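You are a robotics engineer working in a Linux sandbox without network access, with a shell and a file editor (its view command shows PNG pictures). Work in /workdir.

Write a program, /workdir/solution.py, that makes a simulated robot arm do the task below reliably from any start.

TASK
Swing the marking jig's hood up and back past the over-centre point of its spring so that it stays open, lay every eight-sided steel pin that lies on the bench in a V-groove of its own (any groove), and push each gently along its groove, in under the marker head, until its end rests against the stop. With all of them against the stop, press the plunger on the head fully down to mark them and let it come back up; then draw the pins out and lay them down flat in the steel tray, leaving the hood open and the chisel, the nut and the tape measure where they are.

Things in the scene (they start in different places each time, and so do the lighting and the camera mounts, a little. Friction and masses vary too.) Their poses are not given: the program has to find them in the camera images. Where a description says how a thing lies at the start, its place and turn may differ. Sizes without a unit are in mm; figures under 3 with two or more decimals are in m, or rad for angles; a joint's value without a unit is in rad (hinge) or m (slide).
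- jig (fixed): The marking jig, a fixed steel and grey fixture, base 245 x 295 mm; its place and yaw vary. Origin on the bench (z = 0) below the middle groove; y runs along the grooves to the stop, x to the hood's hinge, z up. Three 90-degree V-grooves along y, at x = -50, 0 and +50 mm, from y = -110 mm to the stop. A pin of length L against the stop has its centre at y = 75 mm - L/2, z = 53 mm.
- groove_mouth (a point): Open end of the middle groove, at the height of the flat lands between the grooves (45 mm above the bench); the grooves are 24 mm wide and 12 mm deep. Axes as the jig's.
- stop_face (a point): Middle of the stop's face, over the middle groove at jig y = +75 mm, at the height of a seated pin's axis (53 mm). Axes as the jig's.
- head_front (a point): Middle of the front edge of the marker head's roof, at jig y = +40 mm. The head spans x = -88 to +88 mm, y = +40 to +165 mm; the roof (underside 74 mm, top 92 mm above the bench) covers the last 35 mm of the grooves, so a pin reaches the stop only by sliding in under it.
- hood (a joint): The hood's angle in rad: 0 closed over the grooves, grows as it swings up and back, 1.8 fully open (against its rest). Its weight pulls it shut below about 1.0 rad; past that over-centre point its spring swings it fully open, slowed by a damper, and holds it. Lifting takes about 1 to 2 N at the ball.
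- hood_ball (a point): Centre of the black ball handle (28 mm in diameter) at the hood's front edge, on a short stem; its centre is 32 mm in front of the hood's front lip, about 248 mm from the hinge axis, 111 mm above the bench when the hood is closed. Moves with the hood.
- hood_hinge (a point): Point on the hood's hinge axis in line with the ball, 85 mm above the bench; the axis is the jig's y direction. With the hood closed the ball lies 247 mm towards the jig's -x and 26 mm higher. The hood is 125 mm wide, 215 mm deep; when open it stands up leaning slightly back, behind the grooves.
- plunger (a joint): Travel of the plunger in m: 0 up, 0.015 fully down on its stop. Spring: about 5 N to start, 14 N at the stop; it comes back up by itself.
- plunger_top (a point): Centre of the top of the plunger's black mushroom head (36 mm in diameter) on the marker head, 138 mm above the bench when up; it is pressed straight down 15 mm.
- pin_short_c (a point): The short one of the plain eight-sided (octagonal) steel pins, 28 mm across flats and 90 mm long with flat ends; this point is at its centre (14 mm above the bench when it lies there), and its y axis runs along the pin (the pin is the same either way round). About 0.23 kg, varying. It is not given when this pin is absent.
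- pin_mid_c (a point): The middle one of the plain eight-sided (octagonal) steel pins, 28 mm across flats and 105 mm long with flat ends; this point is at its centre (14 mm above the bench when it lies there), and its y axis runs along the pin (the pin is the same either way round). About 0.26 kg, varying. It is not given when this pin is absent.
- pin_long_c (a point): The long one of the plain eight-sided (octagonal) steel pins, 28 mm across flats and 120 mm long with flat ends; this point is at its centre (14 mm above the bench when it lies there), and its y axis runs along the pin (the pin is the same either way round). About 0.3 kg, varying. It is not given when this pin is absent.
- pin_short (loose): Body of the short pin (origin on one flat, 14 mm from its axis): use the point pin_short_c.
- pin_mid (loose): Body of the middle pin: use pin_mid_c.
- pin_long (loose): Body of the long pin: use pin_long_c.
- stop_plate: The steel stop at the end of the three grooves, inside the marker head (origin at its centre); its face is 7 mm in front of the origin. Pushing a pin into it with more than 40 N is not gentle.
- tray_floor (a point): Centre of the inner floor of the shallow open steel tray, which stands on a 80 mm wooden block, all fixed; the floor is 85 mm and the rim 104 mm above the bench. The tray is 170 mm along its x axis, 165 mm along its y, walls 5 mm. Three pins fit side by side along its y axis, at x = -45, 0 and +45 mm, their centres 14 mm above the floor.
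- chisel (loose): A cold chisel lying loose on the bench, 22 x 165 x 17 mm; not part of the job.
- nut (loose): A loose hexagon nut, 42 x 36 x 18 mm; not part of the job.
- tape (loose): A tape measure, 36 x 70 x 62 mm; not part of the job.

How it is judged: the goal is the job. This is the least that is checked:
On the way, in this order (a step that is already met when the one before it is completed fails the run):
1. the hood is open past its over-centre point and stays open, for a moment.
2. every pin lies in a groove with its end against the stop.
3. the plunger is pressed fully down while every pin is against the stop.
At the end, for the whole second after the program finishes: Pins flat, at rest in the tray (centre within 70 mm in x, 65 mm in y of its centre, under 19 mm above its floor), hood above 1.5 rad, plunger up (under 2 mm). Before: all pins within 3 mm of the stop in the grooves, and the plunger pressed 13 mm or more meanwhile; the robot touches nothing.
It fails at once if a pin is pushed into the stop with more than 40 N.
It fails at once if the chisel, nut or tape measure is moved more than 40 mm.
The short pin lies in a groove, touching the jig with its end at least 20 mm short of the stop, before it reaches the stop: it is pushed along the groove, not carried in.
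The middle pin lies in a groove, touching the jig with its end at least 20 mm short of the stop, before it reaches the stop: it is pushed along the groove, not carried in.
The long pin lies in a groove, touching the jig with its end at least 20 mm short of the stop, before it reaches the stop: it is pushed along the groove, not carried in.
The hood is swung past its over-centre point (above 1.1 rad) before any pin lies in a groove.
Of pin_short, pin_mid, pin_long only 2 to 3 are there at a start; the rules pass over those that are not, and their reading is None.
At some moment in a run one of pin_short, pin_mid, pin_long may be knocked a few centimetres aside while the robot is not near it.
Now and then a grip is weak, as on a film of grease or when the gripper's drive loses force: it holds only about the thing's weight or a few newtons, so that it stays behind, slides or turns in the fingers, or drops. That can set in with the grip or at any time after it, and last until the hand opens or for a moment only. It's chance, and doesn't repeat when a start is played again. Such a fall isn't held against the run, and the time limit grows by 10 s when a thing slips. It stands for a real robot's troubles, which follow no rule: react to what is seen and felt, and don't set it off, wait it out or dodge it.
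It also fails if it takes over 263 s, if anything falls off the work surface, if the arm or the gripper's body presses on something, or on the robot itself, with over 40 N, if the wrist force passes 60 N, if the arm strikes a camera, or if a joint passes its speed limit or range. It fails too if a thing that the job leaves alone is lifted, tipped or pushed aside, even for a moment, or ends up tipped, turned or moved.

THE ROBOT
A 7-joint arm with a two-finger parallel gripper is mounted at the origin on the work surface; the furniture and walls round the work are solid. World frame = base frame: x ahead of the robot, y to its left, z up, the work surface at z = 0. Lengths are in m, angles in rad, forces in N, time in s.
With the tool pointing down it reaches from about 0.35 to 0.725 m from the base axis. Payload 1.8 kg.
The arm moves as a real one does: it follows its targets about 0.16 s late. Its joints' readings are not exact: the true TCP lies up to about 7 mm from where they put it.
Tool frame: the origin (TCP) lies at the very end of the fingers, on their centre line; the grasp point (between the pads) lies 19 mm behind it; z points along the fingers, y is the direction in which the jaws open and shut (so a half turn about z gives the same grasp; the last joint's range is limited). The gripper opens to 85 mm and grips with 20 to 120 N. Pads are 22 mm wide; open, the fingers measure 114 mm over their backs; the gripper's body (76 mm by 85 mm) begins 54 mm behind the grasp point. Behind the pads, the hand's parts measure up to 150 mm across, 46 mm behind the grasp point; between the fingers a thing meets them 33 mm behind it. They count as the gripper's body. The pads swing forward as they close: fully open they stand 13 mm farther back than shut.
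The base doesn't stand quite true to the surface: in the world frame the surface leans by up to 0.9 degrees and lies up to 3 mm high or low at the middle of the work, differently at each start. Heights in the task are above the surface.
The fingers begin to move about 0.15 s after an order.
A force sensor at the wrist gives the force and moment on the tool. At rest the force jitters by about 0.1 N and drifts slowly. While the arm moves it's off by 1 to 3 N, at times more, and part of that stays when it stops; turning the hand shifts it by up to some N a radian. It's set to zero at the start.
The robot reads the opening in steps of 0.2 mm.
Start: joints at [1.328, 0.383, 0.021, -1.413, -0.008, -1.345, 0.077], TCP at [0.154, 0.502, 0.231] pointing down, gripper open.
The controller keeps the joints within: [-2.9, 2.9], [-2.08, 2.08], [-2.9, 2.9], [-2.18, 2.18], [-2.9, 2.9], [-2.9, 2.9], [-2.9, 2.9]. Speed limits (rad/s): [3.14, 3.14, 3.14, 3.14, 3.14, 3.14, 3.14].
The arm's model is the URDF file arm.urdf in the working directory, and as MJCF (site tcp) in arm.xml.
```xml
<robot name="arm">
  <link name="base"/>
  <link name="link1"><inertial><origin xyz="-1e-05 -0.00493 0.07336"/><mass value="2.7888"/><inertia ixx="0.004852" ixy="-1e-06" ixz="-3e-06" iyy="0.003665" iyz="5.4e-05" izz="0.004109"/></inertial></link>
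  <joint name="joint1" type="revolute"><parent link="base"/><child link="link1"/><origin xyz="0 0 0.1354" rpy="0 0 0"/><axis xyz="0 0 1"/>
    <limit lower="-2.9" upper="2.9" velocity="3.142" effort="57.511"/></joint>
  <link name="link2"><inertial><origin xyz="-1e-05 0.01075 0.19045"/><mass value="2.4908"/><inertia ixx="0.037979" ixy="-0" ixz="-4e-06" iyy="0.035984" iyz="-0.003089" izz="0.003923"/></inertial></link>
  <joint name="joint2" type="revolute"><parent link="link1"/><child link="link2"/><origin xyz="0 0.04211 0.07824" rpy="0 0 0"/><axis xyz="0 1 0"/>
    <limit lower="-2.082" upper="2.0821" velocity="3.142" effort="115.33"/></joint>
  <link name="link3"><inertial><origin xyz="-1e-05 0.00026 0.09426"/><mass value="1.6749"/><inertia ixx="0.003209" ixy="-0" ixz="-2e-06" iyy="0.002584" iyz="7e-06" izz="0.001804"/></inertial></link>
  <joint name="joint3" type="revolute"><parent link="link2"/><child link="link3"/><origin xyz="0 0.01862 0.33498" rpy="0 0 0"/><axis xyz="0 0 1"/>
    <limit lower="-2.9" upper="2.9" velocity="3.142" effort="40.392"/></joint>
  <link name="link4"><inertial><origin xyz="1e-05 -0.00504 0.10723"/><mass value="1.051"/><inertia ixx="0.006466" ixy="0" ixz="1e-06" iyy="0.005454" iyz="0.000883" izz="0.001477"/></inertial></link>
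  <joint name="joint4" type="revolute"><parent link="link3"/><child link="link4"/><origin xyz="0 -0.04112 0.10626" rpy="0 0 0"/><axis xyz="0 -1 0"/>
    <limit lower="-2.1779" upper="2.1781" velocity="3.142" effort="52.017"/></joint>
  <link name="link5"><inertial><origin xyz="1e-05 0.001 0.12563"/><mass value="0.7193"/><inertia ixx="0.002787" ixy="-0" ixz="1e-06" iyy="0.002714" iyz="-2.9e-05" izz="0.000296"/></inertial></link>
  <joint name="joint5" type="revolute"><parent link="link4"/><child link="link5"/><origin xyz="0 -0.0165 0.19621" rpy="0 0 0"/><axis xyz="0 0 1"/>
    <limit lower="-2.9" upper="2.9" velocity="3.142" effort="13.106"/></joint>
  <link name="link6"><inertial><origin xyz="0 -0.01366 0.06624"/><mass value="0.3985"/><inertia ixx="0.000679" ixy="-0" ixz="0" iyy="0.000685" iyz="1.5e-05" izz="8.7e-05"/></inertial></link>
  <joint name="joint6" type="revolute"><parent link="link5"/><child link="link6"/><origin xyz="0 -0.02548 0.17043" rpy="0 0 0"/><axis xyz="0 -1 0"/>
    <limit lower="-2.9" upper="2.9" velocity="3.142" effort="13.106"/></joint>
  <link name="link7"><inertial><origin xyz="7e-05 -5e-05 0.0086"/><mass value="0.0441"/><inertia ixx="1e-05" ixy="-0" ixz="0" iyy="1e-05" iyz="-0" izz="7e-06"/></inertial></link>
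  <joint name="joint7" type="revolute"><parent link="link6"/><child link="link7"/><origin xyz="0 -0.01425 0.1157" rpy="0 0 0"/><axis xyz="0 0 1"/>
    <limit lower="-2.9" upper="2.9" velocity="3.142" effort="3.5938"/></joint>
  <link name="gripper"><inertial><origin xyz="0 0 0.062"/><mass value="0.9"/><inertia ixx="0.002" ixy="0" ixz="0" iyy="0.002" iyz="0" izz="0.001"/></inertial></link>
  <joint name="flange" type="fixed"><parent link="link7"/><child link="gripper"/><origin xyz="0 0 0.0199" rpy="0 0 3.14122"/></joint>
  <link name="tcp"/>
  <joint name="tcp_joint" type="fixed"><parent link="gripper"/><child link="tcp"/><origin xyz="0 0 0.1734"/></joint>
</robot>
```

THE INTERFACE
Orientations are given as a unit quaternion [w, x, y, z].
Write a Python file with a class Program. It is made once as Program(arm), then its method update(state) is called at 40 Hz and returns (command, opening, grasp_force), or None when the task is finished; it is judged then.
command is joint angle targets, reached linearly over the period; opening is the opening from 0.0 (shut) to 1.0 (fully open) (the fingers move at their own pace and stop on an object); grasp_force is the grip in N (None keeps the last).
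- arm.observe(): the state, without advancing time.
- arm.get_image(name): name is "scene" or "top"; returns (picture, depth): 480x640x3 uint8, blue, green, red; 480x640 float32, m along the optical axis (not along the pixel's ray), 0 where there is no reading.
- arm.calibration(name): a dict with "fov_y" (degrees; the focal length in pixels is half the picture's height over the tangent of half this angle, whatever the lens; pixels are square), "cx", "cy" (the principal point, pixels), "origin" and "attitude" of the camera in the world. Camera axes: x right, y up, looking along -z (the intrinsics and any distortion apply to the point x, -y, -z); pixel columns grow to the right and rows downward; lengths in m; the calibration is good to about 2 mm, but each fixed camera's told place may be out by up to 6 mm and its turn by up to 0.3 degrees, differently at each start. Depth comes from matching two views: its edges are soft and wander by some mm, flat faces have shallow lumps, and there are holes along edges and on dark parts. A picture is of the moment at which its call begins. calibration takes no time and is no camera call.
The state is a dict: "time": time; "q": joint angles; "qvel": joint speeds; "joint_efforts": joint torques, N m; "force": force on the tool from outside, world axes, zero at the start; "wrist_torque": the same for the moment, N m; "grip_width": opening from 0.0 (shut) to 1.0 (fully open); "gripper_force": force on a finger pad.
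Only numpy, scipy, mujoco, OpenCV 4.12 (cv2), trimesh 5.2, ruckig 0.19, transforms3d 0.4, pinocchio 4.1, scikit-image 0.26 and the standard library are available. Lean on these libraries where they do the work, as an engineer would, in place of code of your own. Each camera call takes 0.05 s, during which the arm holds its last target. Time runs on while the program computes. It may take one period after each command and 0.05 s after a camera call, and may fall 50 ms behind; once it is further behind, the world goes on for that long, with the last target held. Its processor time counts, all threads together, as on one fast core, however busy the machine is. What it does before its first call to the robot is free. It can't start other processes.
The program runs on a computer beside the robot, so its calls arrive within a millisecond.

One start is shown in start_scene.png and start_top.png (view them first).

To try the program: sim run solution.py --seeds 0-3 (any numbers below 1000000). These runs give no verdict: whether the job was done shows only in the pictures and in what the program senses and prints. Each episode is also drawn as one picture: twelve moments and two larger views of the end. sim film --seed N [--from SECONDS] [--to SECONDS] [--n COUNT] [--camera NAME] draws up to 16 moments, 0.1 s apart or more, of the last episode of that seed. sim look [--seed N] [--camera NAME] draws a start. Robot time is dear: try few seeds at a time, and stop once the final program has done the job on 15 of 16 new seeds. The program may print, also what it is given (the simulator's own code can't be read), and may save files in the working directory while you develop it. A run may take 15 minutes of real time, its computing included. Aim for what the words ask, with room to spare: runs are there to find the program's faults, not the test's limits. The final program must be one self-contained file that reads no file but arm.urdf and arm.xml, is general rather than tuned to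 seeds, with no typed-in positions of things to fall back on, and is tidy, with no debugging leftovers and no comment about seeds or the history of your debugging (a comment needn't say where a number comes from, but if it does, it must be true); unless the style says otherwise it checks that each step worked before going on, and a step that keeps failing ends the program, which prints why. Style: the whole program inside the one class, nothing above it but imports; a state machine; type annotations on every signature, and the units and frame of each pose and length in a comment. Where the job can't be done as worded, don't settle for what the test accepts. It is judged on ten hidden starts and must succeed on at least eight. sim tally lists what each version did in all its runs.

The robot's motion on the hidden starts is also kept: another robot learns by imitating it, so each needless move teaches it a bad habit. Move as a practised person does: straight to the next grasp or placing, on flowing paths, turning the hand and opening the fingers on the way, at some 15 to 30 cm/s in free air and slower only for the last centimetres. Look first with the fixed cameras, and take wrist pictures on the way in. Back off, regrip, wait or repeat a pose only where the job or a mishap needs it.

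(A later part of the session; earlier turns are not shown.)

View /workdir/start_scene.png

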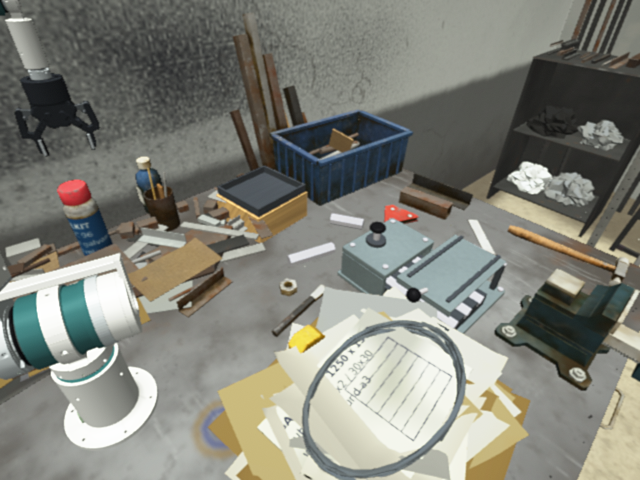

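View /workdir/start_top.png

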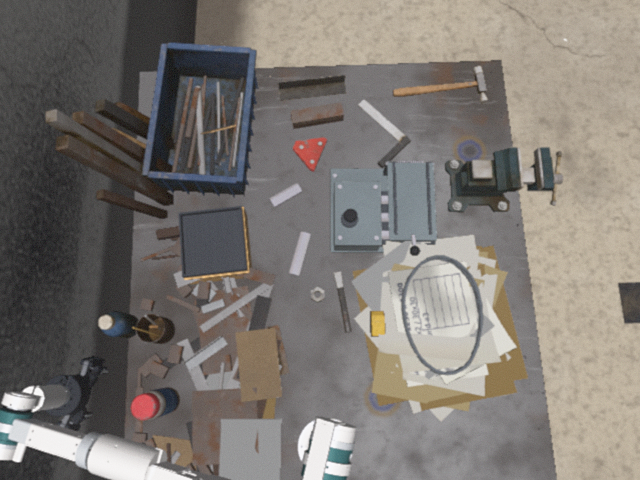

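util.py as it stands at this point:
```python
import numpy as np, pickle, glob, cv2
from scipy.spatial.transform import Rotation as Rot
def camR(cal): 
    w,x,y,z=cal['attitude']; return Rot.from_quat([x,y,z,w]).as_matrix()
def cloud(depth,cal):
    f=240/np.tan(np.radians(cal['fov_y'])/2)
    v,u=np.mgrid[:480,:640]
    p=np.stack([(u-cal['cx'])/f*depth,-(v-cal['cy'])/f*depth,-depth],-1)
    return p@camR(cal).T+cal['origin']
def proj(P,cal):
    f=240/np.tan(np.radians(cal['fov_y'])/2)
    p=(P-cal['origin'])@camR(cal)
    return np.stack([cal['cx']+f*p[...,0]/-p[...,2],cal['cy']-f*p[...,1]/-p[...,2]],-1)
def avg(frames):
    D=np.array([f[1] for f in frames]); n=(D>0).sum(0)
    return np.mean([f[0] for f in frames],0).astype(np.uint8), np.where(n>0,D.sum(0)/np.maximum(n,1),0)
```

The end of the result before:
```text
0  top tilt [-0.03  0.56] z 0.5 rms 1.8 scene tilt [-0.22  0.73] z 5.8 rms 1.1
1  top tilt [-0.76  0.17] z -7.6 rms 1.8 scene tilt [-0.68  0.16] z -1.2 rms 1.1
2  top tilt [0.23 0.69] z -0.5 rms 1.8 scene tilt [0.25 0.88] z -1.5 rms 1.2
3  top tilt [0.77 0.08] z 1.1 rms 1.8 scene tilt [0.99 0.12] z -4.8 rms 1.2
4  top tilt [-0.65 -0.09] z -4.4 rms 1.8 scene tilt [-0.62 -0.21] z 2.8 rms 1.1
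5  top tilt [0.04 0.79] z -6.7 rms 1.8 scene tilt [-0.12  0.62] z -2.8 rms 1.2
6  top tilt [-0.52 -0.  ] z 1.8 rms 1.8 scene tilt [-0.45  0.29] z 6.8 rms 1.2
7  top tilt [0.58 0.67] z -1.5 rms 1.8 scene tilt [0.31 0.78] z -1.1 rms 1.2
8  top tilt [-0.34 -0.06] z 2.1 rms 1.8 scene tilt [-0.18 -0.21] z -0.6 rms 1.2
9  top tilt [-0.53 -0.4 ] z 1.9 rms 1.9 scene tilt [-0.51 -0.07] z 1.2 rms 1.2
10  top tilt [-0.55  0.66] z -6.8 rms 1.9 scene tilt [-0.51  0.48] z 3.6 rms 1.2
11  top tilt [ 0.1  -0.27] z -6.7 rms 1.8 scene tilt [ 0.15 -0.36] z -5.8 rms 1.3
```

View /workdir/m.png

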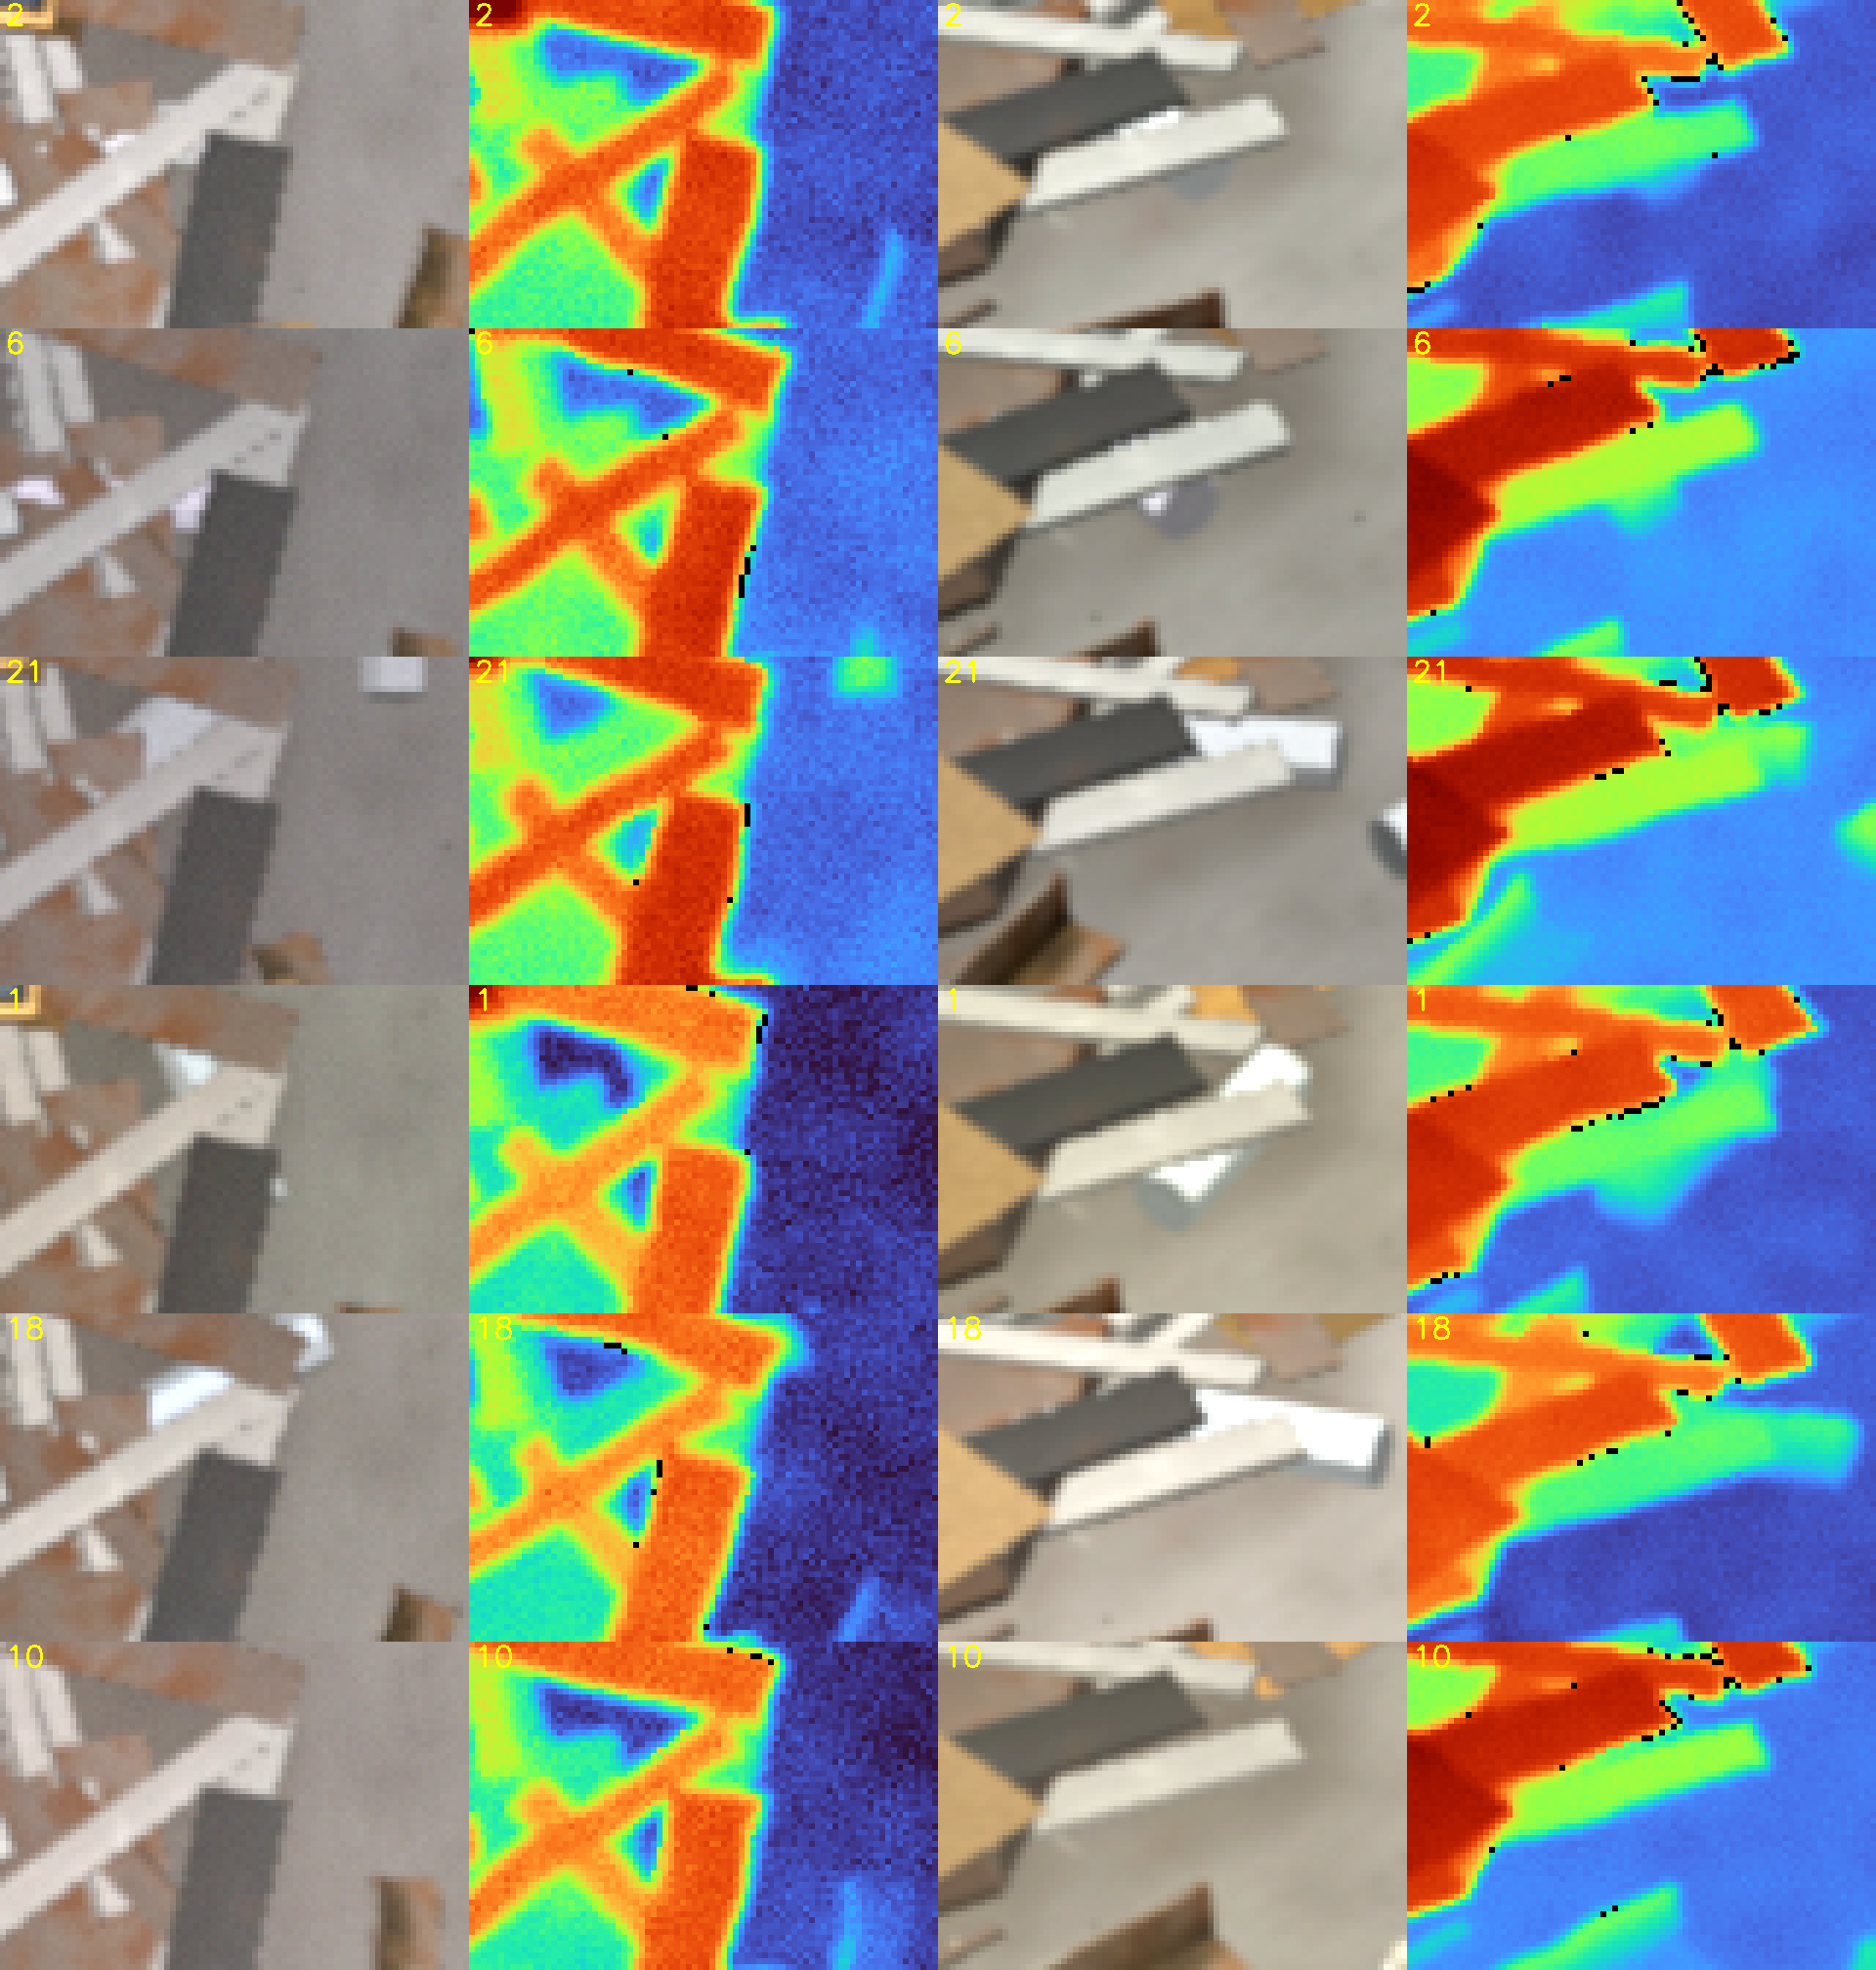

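```bash
cd /workdir; cat >> util.py <<'E'
def level(D,cal):
    P=cloud(D,cal)[D>0]
    P=P[(P[:,0]>.1)&(P[:,0]<.85)&(abs(P[:,1]+.1)<.4)&(abs(P[:,2])<.025)]
    A=np.c_[P[:,0]-.5,P[:,1],np.ones(len(P))]; w=np.ones(len(P),bool)
    for t in (.012,.008,.005,.004,.004,.004):
        k=np.linalg.lstsq(A[w],P[w,2],rcond=None)[0]; r=P[:,2]-A@k; w=abs(r)<t
    R=Rot.from_rotvec([-k[1],k[0],0]).as_matrix(); c=np.array([.5,0,k[2]])
    q=Rot.from_matrix(R@camR(cal)).as_quat()
    return dict(cal,origin=R@(cal['origin']-c)+[.5,0,0],attitude=q[[3,0,1,2]])
def ray(uv,z,cal):
    f=240/np.tan(np.radians(cal['fov_y'])/2)
    d=camR(cal)@np.array([(uv[0]-cal['cx'])/f,-(uv[1]-cal['cy'])/f,-1]); return cal['origin']+d*(z-cal['origin'][2])/d[2]
E
python - <<'E'
from util import *
from scipy import ndimage as ni
acc={};  out=[]
for s in range(40):
    d=pickle.load(open(f'data/s{s}.pkl','rb')); res={}
    for c in ('top','scene'):
        im,D=avg(d[c]); cal=level(D,d[c+'_cal']); P=cloud(D,cal); g=im.mean(2)
        reg=(P[...,0]>.3)&(P[...,0]<.6)&(P[...,1]<.05)&(P[...,1]>-.35)&(P[...,2]>.108)&(P[...,2]<.15)&(g<75)
        l,n=ni.label(reg); sz=np.bincount(l.ravel())[1:]; pts=[]
        cs=sorted([np.array(ni.center_of_mass(l==i+1))[::-1] for i in np.argsort(-sz)[:2]],key=lambda u:u[0])
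        for u,z,r in zip(cs,(.135,.111),(.018,.014)):
            rp=r*240/np.tan(np.radians(cal['fov_y'])/2)/D[int(u[1]),int(u[0])]
            for _ in range(4):
                v,w=np.mgrid[:480,:640]; m=np.hypot(w-u[0],v-u[1])<rp+1.5
                lo=np.percentile(g[m],20); W=np.clip((lo+35-g)/15,0,1)*m; u=np.array([(W*w).sum(),(W*v).sum()])/W.sum()
            pts.append(ray(u,z,cal))
        res[c]=(pts,im,P,cal)
        a,b=pts; yaw=np.arctan2(*(b-a)[[1,0]])
        R=Rot.from_euler('z',yaw+np.radians(119)).as_matrix()
        L=(P-[b[0],b[1],0])@R
        acc.setdefault(c,[]).append((L,im,cal,R,b,D))
        out.append([*a[:2],*b[:2],np.linalg.norm((a-b)[:2]),yaw])
o=np.array(out); np.set_printoptions(precision=4,suppress=True,linewidth=150)
print(o[::2].min(0),o[::2].max(0)); print(np.median(o[::2],0),np.median(o[1::2],0)); print((o[::2]-o[1::2]).mean(0),(o[::2]-o[1::2]).std(0)); print(o[::2,4],o[1::2,4])
pickle.dump([(s,)+a[2:5] for s,a in enumerate(acc['top'])],open('jf.pkl','wb'))
E
```

```text
[ 0.5211 -0.0847  0.4366 -0.2507  0.1833 -2.1917] [ 0.5887 -0.0049  0.4938 -0.1584  0.1888 -1.9071]
[ 0.5549 -0.056   0.4659 -0.2197  0.1868 -2.078 ] [ 0.553  -0.0607  0.4689 -0.2195  0.1837 -2.0891]
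[-0.001   0.003  -0.0012 -0.      0.0027  0.0066] [0.0053 0.005  0.005  0.0051 0.0018 0.0131]
[0.1877 0.1876 0.188  0.1866 0.1867 0.186  0.1865 0.1861 0.187  0.1873 0.1888 0.1876 0.1851 0.1866 0.1865 0.1833 0.1875 0.1868 0.1863 0.1861 0.1878
 0.1858 0.1879 0.1856 0.1857 0.1868 0.1878 0.1873 0.1847 0.1877 0.187  0.1868 0.1858 0.1868 0.188  0.1872 0.1865 0.1875 0.1867 0.1862] [0.185  0.1832 0.1831 0.1831 0.1876 0.1829 0.1827 0.1819 0.1825 0.1833 0.1843 0.1843 0.1846 0.1861 0.1837 0.1837 0.184  0.1876 0.1836 0.1844 0.1839
 0.1847 0.1837 0.1826 0.1839 0.1829 0.1848 0.1823 0.1824 0.1839 0.1833 0.1879 0.1821 0.1835 0.1834 0.1837 0.1821 0.1851 0.1833 0.1885]
```

```bash
cd /workdir; cat >> util.py <<'E'
def ortho(img,cal,R,o,xs,ys,z):
    X,Y=np.meshgrid(xs,ys); P=np.stack([X,Y,np.full_like(X,z)],-1)@R.T+[o[0],o[1],0]
    uv=proj(P,cal).astype(np.float32); return cv2.remap(img.astype(np.float32),uv[...,0],uv[...,1],cv2.INTER_LINEAR)
E
python - <<'E'
from util import *
J=pickle.load(open('jf.pkl','rb'))
xs=np.arange(-.04,.3,.0004); ys=np.arange(-.12,.26,.0004)
I=[];Hh=[]
for s,cal,R,b in J:
    d=pickle.load(open(f'data/s{s}.pkl','rb')); im,D=avg(d['top']); P=cloud(D,cal); z=np.where(D>0,P[...,2],.05)
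    I.append(ortho(im,cal,R,b,xs,ys,.092)); Hh.append(ortho(z,cal,R,b,xs,ys,.092))
I=np.mean(I,0); H=np.median(Hh,0)
h=cv2.applyColorMap(np.clip((H-.06)/.06*255,0,255).astype(np.uint8),cv2.COLORMAP_TURBO)
I=np.clip(I*1.3,0,255).astype(np.uint8)
for a in (I,h):
    for x in np.arange(0,.3,.05): cv2.putText(a,'|%d'%round(x*1e3),(int((x+.04)/.0004)-2,15),0,.5,(0,255,255))
    for y in np.arange(-.1,.26,.05): cv2.putText(a,'_%d'%round(y*1e3),(0,int((y+.12)/.0004)),0,.5,(0,255,255))
cv2.imwrite('m.png',np.hstack([I,h]))
for y in (0,.03,.12): print((H[np.argmin(abs(ys-y)),::25]*1e3).round(0))
E
```

View /workdir/m.png

```text
[ 53.  55.  53.  86. 121. 119.  92.  94.  99.  96.  96.  96.  96.  96.
  96.  96.  96.  96.  96.  96.  96.  96.  96.  96.  96.  96.  96.  97.
  96.  80.   4.  -1.   0.   0.]
[54. 53. 51. 48. 46. 48. 52. 69. 96. 96. 96. 97. 97. 96. 96. 97. 97. 96.
 97. 97. 97. 97. 97. 97. 97. 98. 99. 99. 98. 59.  1. -1. -0.  0.]
[47. 47.  9.  1.  3. 25. 72. 92. 93. 93. 93. 93. 92. 92. 93. 93. 93. 93.
 93. 93. 93. 93. 92. 92. 38. 13. 13. 12.  2. -0. -0. -0. -0.  0.]
```

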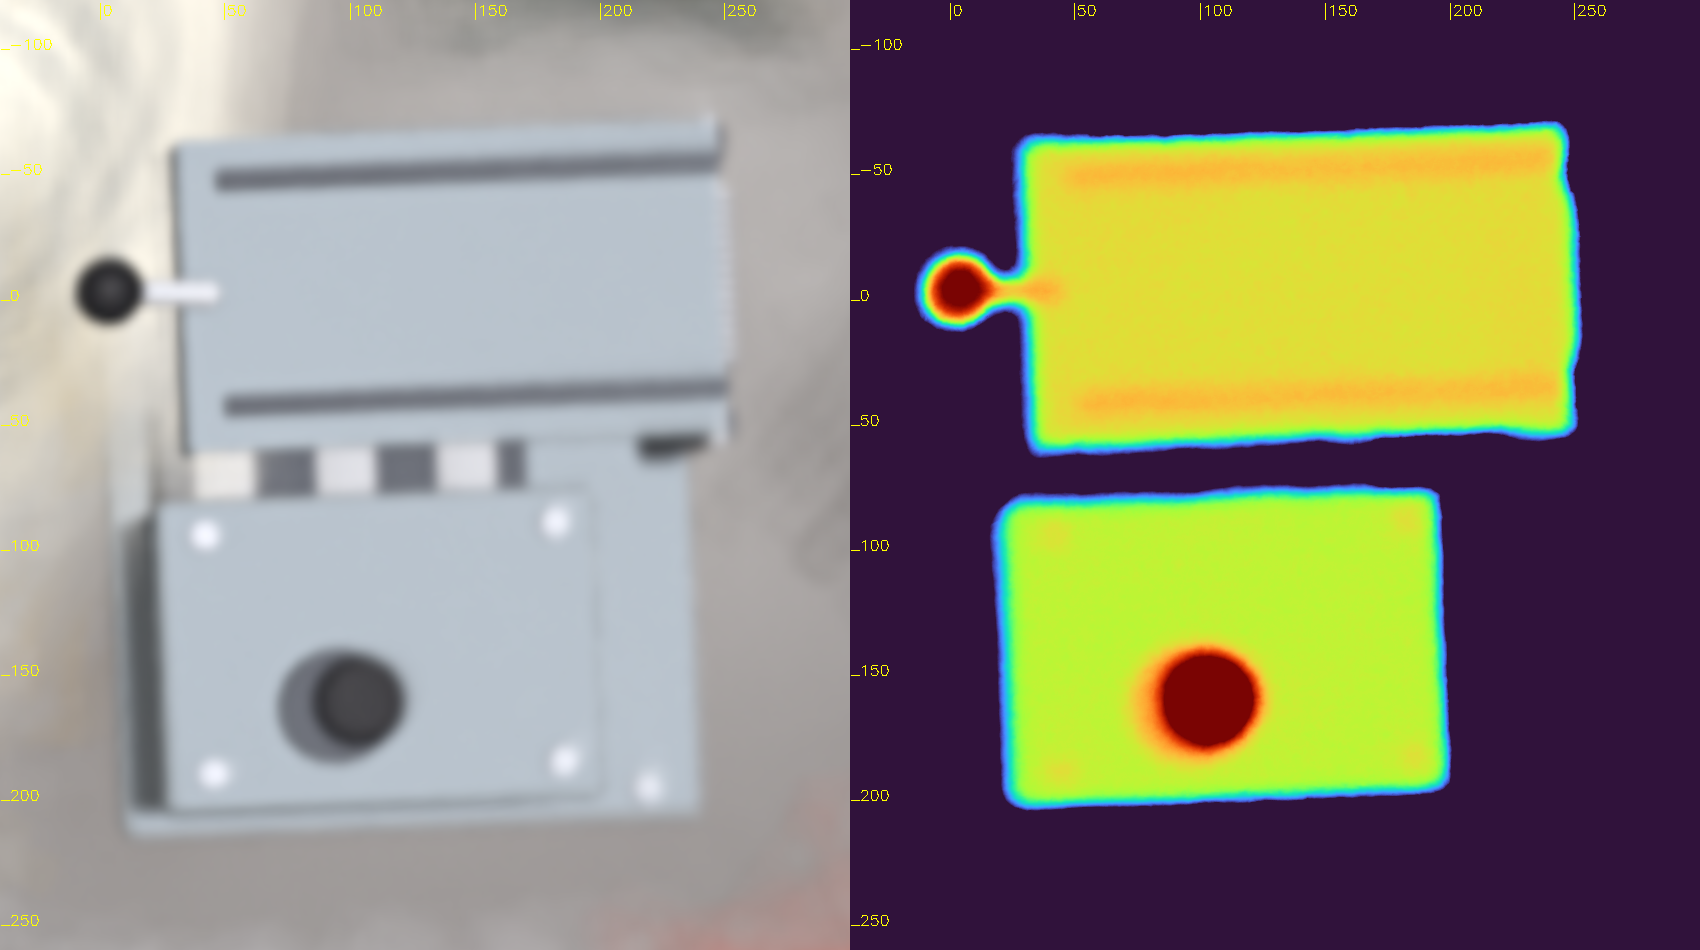

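```bash
cd /workdir; python - <<'E'
from util import *
T=[]
for s in (2,6,21,1,17,7,25,20,30,35):
    d=pickle.load(open(f'data/s{s}.pkl','rb')); row=[]
    for c in ('top','scene'):
        im=np.mean([f[0] for f in d[c]],0); _,D=avg(d[c]); cal=level(D,d[c+'_cal']); P=cloud(D,cal); u,v=proj(np.array([.47,.1,.02]),cal).astype(int)
        b=(abs(P[...,2])<.003)&(np.hypot(P[...,0]-.5,P[...,1]-.05)<.25)
        ref=np.median(im[b],0); L=np.log((im+4)/(ref+4)); t=L[...,0]-L[...,2]
        print(s,c,ref.round(),np.percentile(t[b],[5,50,95,99]).round(3))
        h=cv2.applyColorMap(np.clip((t+.06)/.24*255,0,255).astype(np.uint8),cv2.COLORMAP_TURBO)
        a=cv2.resize(h[v-95:v+95,u-118:u+118],None,fx=2,fy=2,interpolation=cv2.INTER_NEAREST); cv2.putText(a,str(s),(5,25),0,1,(255,255,255),2); row.append(a)
    T.append(np.hstack(row))
cv2.imwrite('m.png',np.vstack([np.hstack(T[i:i+2]) for i in range(0,10,2)]))
E
```

View /workdir/m.png

```text
2 top [126. 128. 133.] [-0.028 -0.003  0.012  0.019]
2 scene [138. 146. 149.] [-0.038  0.001  0.014  0.017]
6 top [110. 110. 113.] [-0.026 -0.     0.017  0.024]
6 scene [124. 132. 134.] [-0.039 -0.001  0.013  0.016]
21 top [107. 108. 112.] [-0.027 -0.002  0.016  0.025]
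21 scene [122. 128. 131.] [-0.034 -0.001  0.011  0.015]
1 top [114. 122. 124.] [-0.023 -0.     0.016  0.023]
1 scene [130. 145. 150.] [-0.04  -0.002  0.012  0.017]
17 top [111. 109. 110.] [-0.03  -0.002  0.017  0.025]
17 scene [138. 154. 157.] [-0.041 -0.002  0.009  0.014]
7 top [109. 111. 115.] [-0.029 -0.003  0.014  0.022]
7 scene [136. 143. 146.] [-0.037 -0.     0.015  0.017]
25 top [106. 105. 108.] [-0.027 -0.002  0.016  0.025]
25 scene [131. 135. 135.] [-0.037  0.     0.012  0.016]
20 top [102. 106. 110.] [-0.026  0.     0.019  0.03 ]
20 scene [114. 122. 122.] [-0.035  0.002  0.018  0.026]
30 top [113. 114. 118.] [-0.031 -0.003  0.015  0.023]
30 scene [127. 131. 131.] [-0.052 -0.002  0.019  0.026]
35 top [122. 121. 122.] [-0.03  -0.002  0.014  0.021]
35 scene [124. 135. 136.] [-0.036  0.004  0.015  0.019]
```

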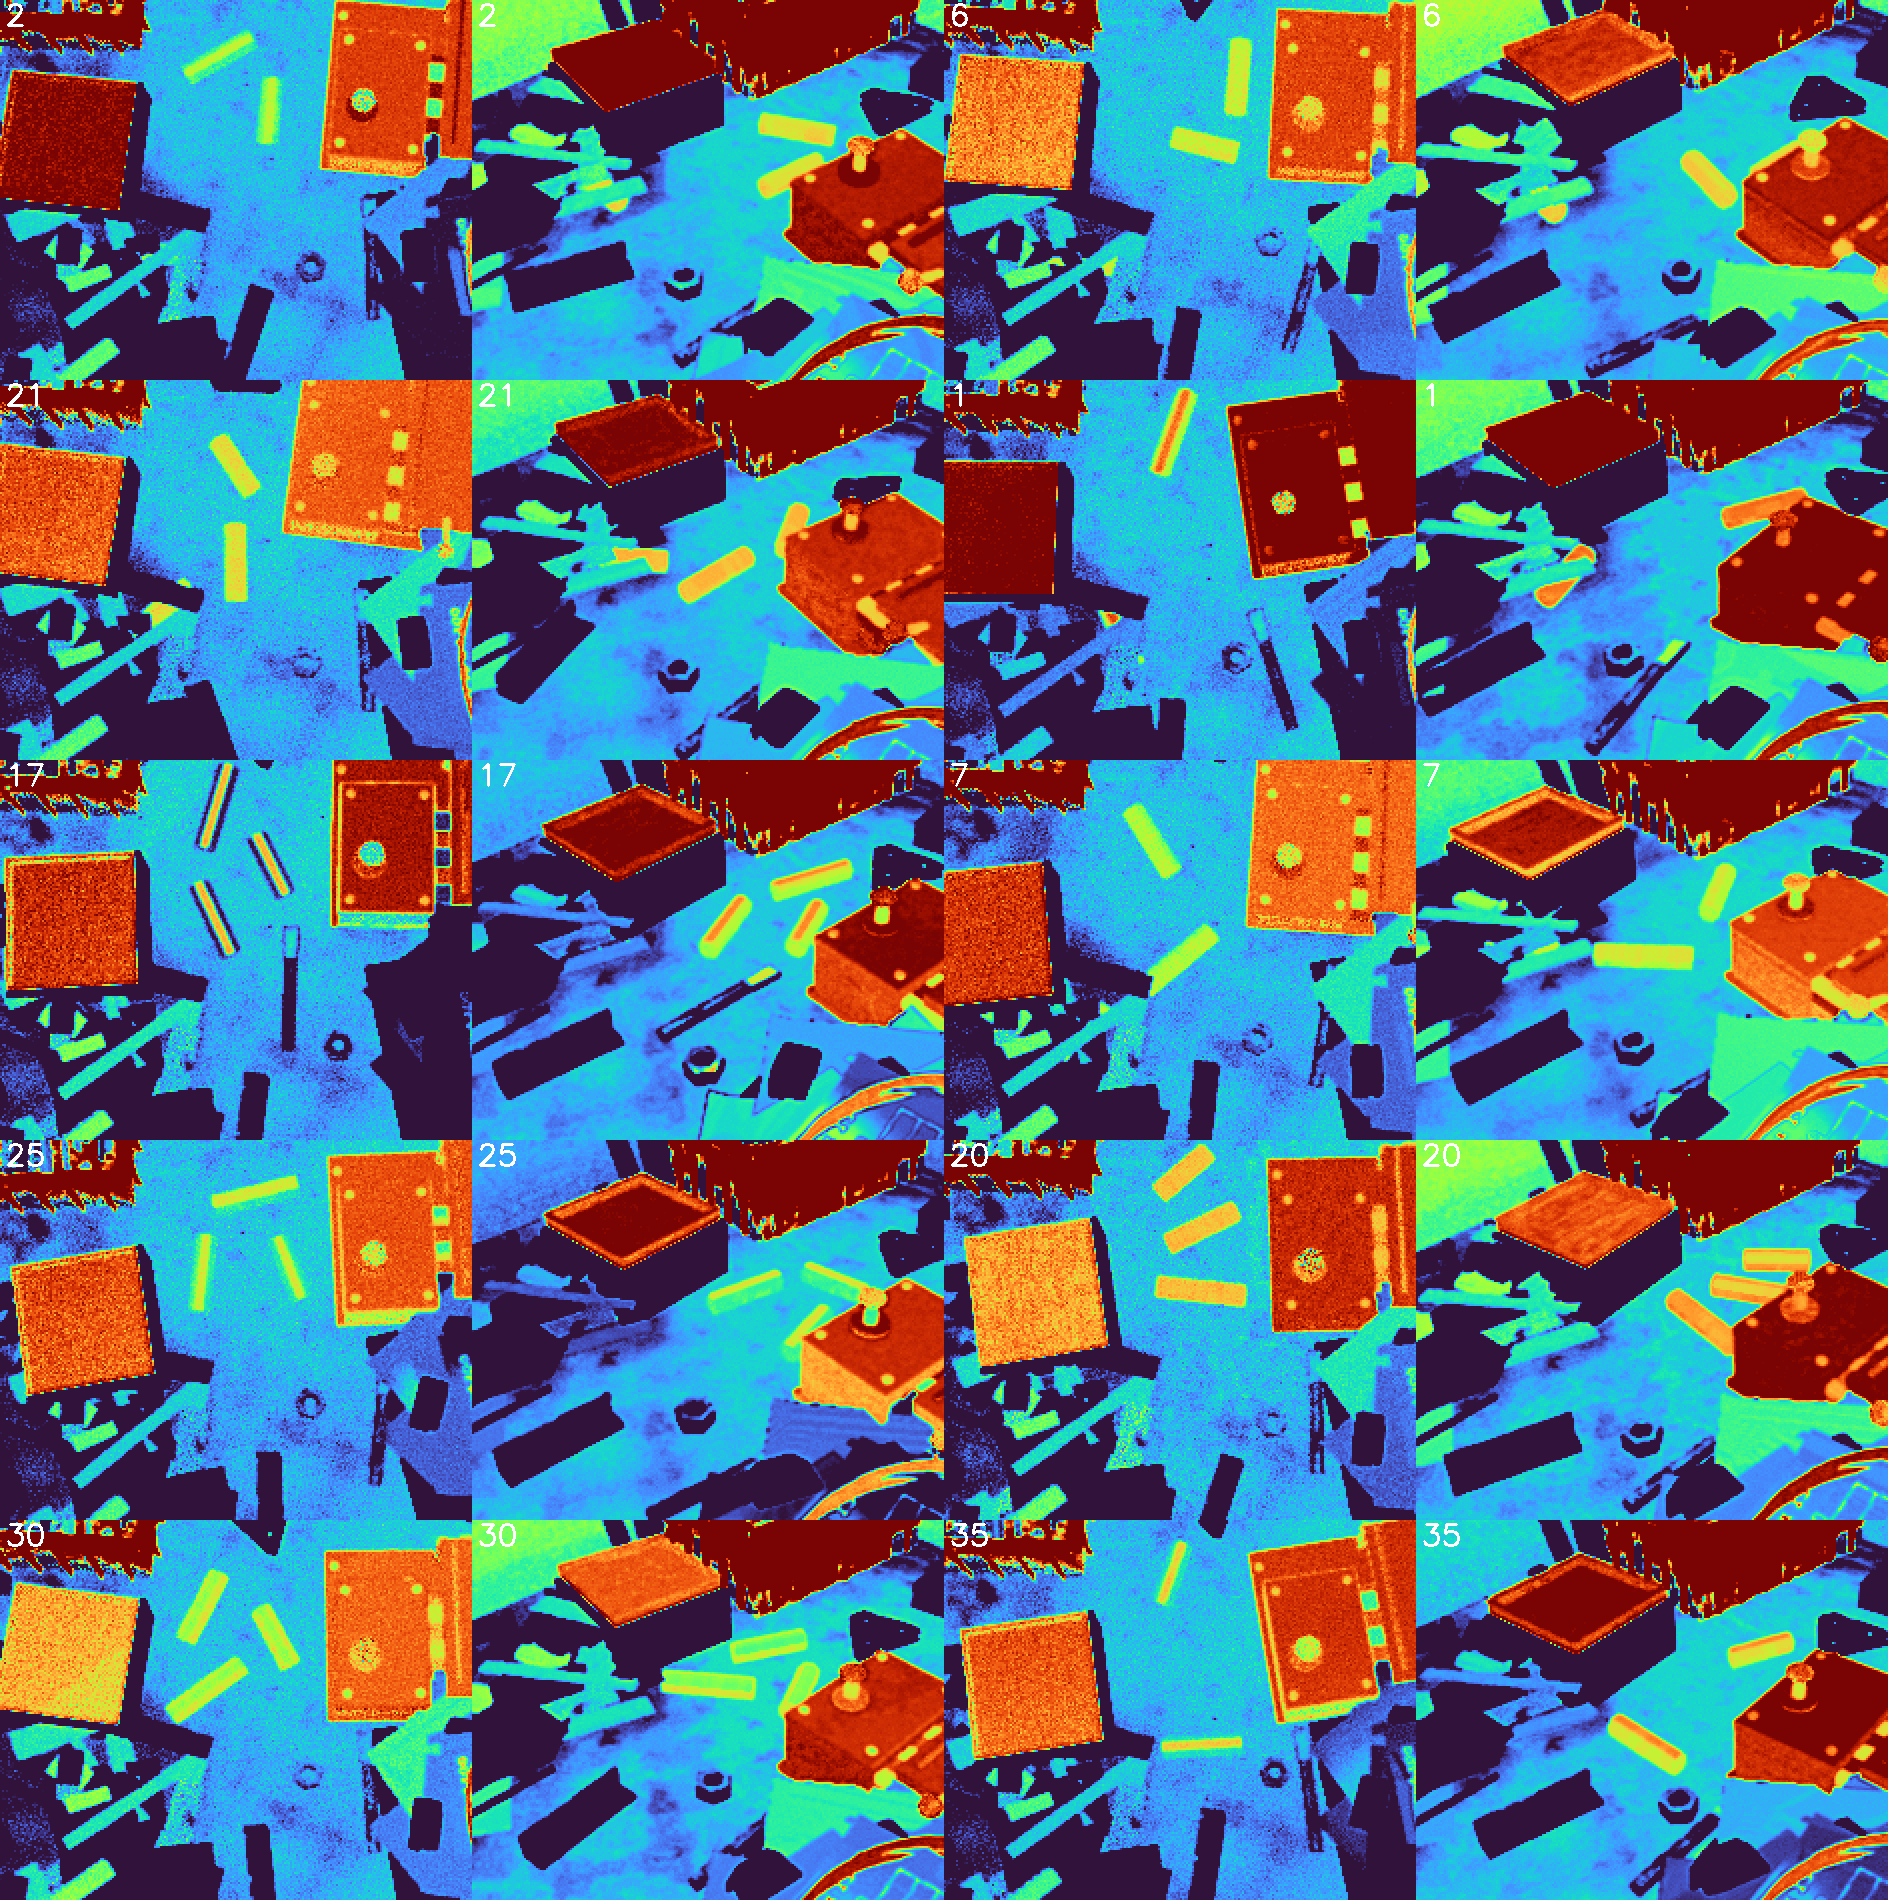

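```bash
cd /workdir; cat > p1.py <<'E'
from util import *
from scipy import ndimage as ni
from scipy.optimize import minimize
np.set_printoptions(precision=2,suppress=True,linewidth=150)
def place(pose,p):
    c,s=np.cos(pose[2]),np.sin(pose[2]); return np.stack([pose[0]+c*p[:,0]-s*p[:,1],pose[1]+s*p[:,0]+c*p[:,1],p[:,2]],-1)
def samp(img,cal,P):
    uv=proj(P,cal); return ni.map_coordinates(img,[uv[:,1],uv[:,0]],order=1)
def refine(img,cal,pose,p,w,step=.004):
    f=lambda x:-(samp(img,cal,place(pose+x*[1,1,10],p))*w).sum()
    r=minimize(f,np.zeros(3),method='Nelder-Mead',options=dict(initial_simplex=np.vstack([np.zeros(3),np.eye(3)*step]),xatol=1e-4,fatol=1))
    return pose+r.x*[1,1,10],-r.fun
scr=np.array([[x,y,.094] for x in(-.07,.07) for y in (.0548,.1502)])
A={'top':[],'scene':[]};O=[];JA={'top':[],'scene':[]}
for s in range(40):
    d=pickle.load(open(f'data/s{s}.pkl','rb')); o=[]
    for c in ('top','scene'):
        im=np.mean([f[0] for f in d[c]],0); _,D=avg(d[c]); cal=level(D,d[c+'_cal']); P=cloud(D,cal)
        b=(abs(P[...,2])<.003)&(np.hypot(P[...,0]-.5,P[...,1]-.05)<.25)
        ref=np.median(im[b],0); L=np.log((im+4)/(ref+4)); t=L[...,0]-L[...,2]; g=L.mean(2)
        if c=='top':
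            xs=np.arange(.2,.85,.002); ys=np.arange(-.5,.55,.002)
            m=ortho(((P[...,2]>.075)&(P[...,2]<.145)&(t>.05)).astype(np.float32),cal,np.eye(3),(0,0),xs,ys,.093)>.5
            m=ni.binary_opening(ni.binary_fill_holes(m),np.ones((15,15))); l,n=ni.label(m); R=[]
            for i in range(n):
                r=cv2.minAreaRect(np.argwhere(l==i+1)[:,::-1].astype(np.float32)); a,bb=np.array(r[1])*.002+.002; an=np.radians(r[2])
                if a<bb: a,bb,an=bb,a,an+np.pi/2
                R.append(np.array([xs[0]+r[0][0]*.002,ys[0]+r[0][1]*.002,an,a,bb]))
            pick=lambda a,b:min(R,key=lambda r:abs(r[3]-a)+abs(r[4]-b))
            head,hood,tray=pick(.176,.125),pick(.215,.125),pick(.175,.17)
            if s<10 or n!=3: print(s,n,head[3:]*1e3,hood[3:]*1e3,tray[3:]*1e3)
            yaw=(head[2]+np.pi/2)%np.pi-np.pi/2
            jig0=np.array([*place([*head[:2],yaw],np.array([[0,-.1025,0]]))[0,:2],yaw]); tray0=np.array([*tray[:2],(tray[2]+np.pi/4)%(np.pi/2)-np.pi/4])
        spot=cv2.GaussianBlur(g,(0,0),1.2)-cv2.GaussianBlur(g,(0,0),3); spot=np.clip(spot,-.02,.06)
        spot=cv2.GaussianBlur(spot,(0,0),1)
        G=[jig0+[a,b,e] for a in np.arange(-.015,.016,.003) for b in np.arange(-.015,.016,.003) for e in (-.02,0,.02)]
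        best=max(G,key=lambda p:samp(spot,cal,place(p,scr)).sum())
        jig,sc=refine(spot,cal,best,scr,1,.001)
        o+=[*(jig-jig0)*[1e3,1e3,57.3]]
        if c=='top': jig0=jig
        Rz=Rot.from_euler('z',tray0[2]).as_matrix(); xs=np.arange(-.12,.12,.0005)
        tt=tray0[:2]+jig[:2]-jig0[:2]
        A[c].append(ortho(im,cal,Rz,tt,xs,xs,.104))
        JA[c].append(ortho(im,cal,Rot.from_euler('z',jig[2]).as_matrix(),jig,np.arange(-.15,.17,.0005),np.arange(-.13,.19,.0005),.094))
    O.append(o)
O=np.array(O); print(O.mean(0),O.std(0),abs(O).max(0))
cv2.imwrite('m.png',np.vstack([cv2.resize(np.hstack([np.mean(A[c],0) for c in A]),(1280,640)),np.hstack([np.mean(JA[c],0) for c in A])])*1.3)
E
python p1.py
```

View /workdir/m.png

```text
0 4 [180.09 124.17] [222.94 129.37] [175.49 168.34]
1 4 [177.37 125.24] [222.64 126.84] [174. 168.]
2 4 [176.67 123.98] [222.38 126.28] [172.76 170.37]
3 4 [178.   120.94] [223.11 122.91] [171.54 166.53]
4 4 [177.46 125.28] [222.14 126.99] [171.04 167.63]
5 5 [179.28 125.63] [220.03 127.29] [172.84 168.88]
6 5 [174. 122.] [222.42 126.63] [173.94 164.83]
7 4 [180.62 124.63] [219.78 127.72] [173.49 169.55]
8 4 [170.71 121.8 ] [216.15 123.37] [169.85 167.44]
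9 4 [183.42 121.6 ] [219.92 128.25] [175.51 169.55]
10 5 [179.98 124.3 ] [224.17 126.76] [172. 166.]
11 4 [179.84 124.74] [222.41 129.69] [172.53 168.66]
12 5 [178.07 127.83] [220.96 126.09] [174.   167.61]
13 4 [179.98 123.97] [222.2  127.48] [173.6 169.3]
14 5 [180.1  125.56] [224.87 127.12] [172.89 167.09]
15 5 [178.75 125.01] [223.62 128.75] [173.22 166.85]
16 4 [181.4  124.64] [219.96 126.36] [174.54 167.77]
18 5 [177.26 124.89] [222.83 129.01] [172. 166.]
19 4 [175.93 125.38] [218.95 125.56] [170. 168.]
20 4 [176. 122.] [218.41 125.18] [174.17 167.55]
21 4 [179.37 127.28] [221.62 127.58] [172.81 169.27]
22 4 [176.41 124.75] [220.23 124.83] [172.95 168.77]
23 5 [177.34 122.93] [222.92 127.42] [170.4 167.5]
24 4 [178. 122.] [217.44 122.91] [172.81 167.62]
25 5 [174.93 126.12] [225.16 122.4 ] [172.23 167.03]
26 5 [176.31 125.05] [217.98 125.56] [172.94 168.01]
27 5 [179.27 124.13] [220.23 125.72] [172.83 168.33]
28 4 [180.02 124.36] [222.49 128.44] [173.12 166.33]
29 4 [179.38 123.65] [222.38 125.17] [169.03 166.6 ]
30 5 [175.4  126.06] [219.44 124.65] [171.18 166.22]
31 4 [176. 122.] [218. 124.] [174.74 169.96]
32 4 [178.97 122.77] [217.88 126.51] [171.01 167.1 ]
33 5 [176.56 124.54] [224.36 126.22] [170. 164.]
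34 4 [176.32 124.9 ] [219.78 125.37] [172.31 168.39]
35 4 [176.24 126.18] [219.56 126.03] [172.54 167.93]
36 5 [176. 126.] [220.14 124.82] [172.51 168.75]
37 4 [176.1  125.52] [220.45 124.61] [172.33 168.44]
38 4 [180. 124.] [222.95 124.71] [170. 164.]
39 5 [177.14 125.98] [221.48 124.48] [173.97 166.66]
[ 4.24  0.61 -0.19  1.88  1.28 -0.05] [2.47 0.86 1.25 5.99 6.12 0.6 ] [11.59  2.09  2.85 13.04 18.85  1.85]
[ WARN:0@17.139] global loadsave.cpp:1063 imwrite_ Unsupported depth image for selected encoder is fallbacked to CV_8U.
```

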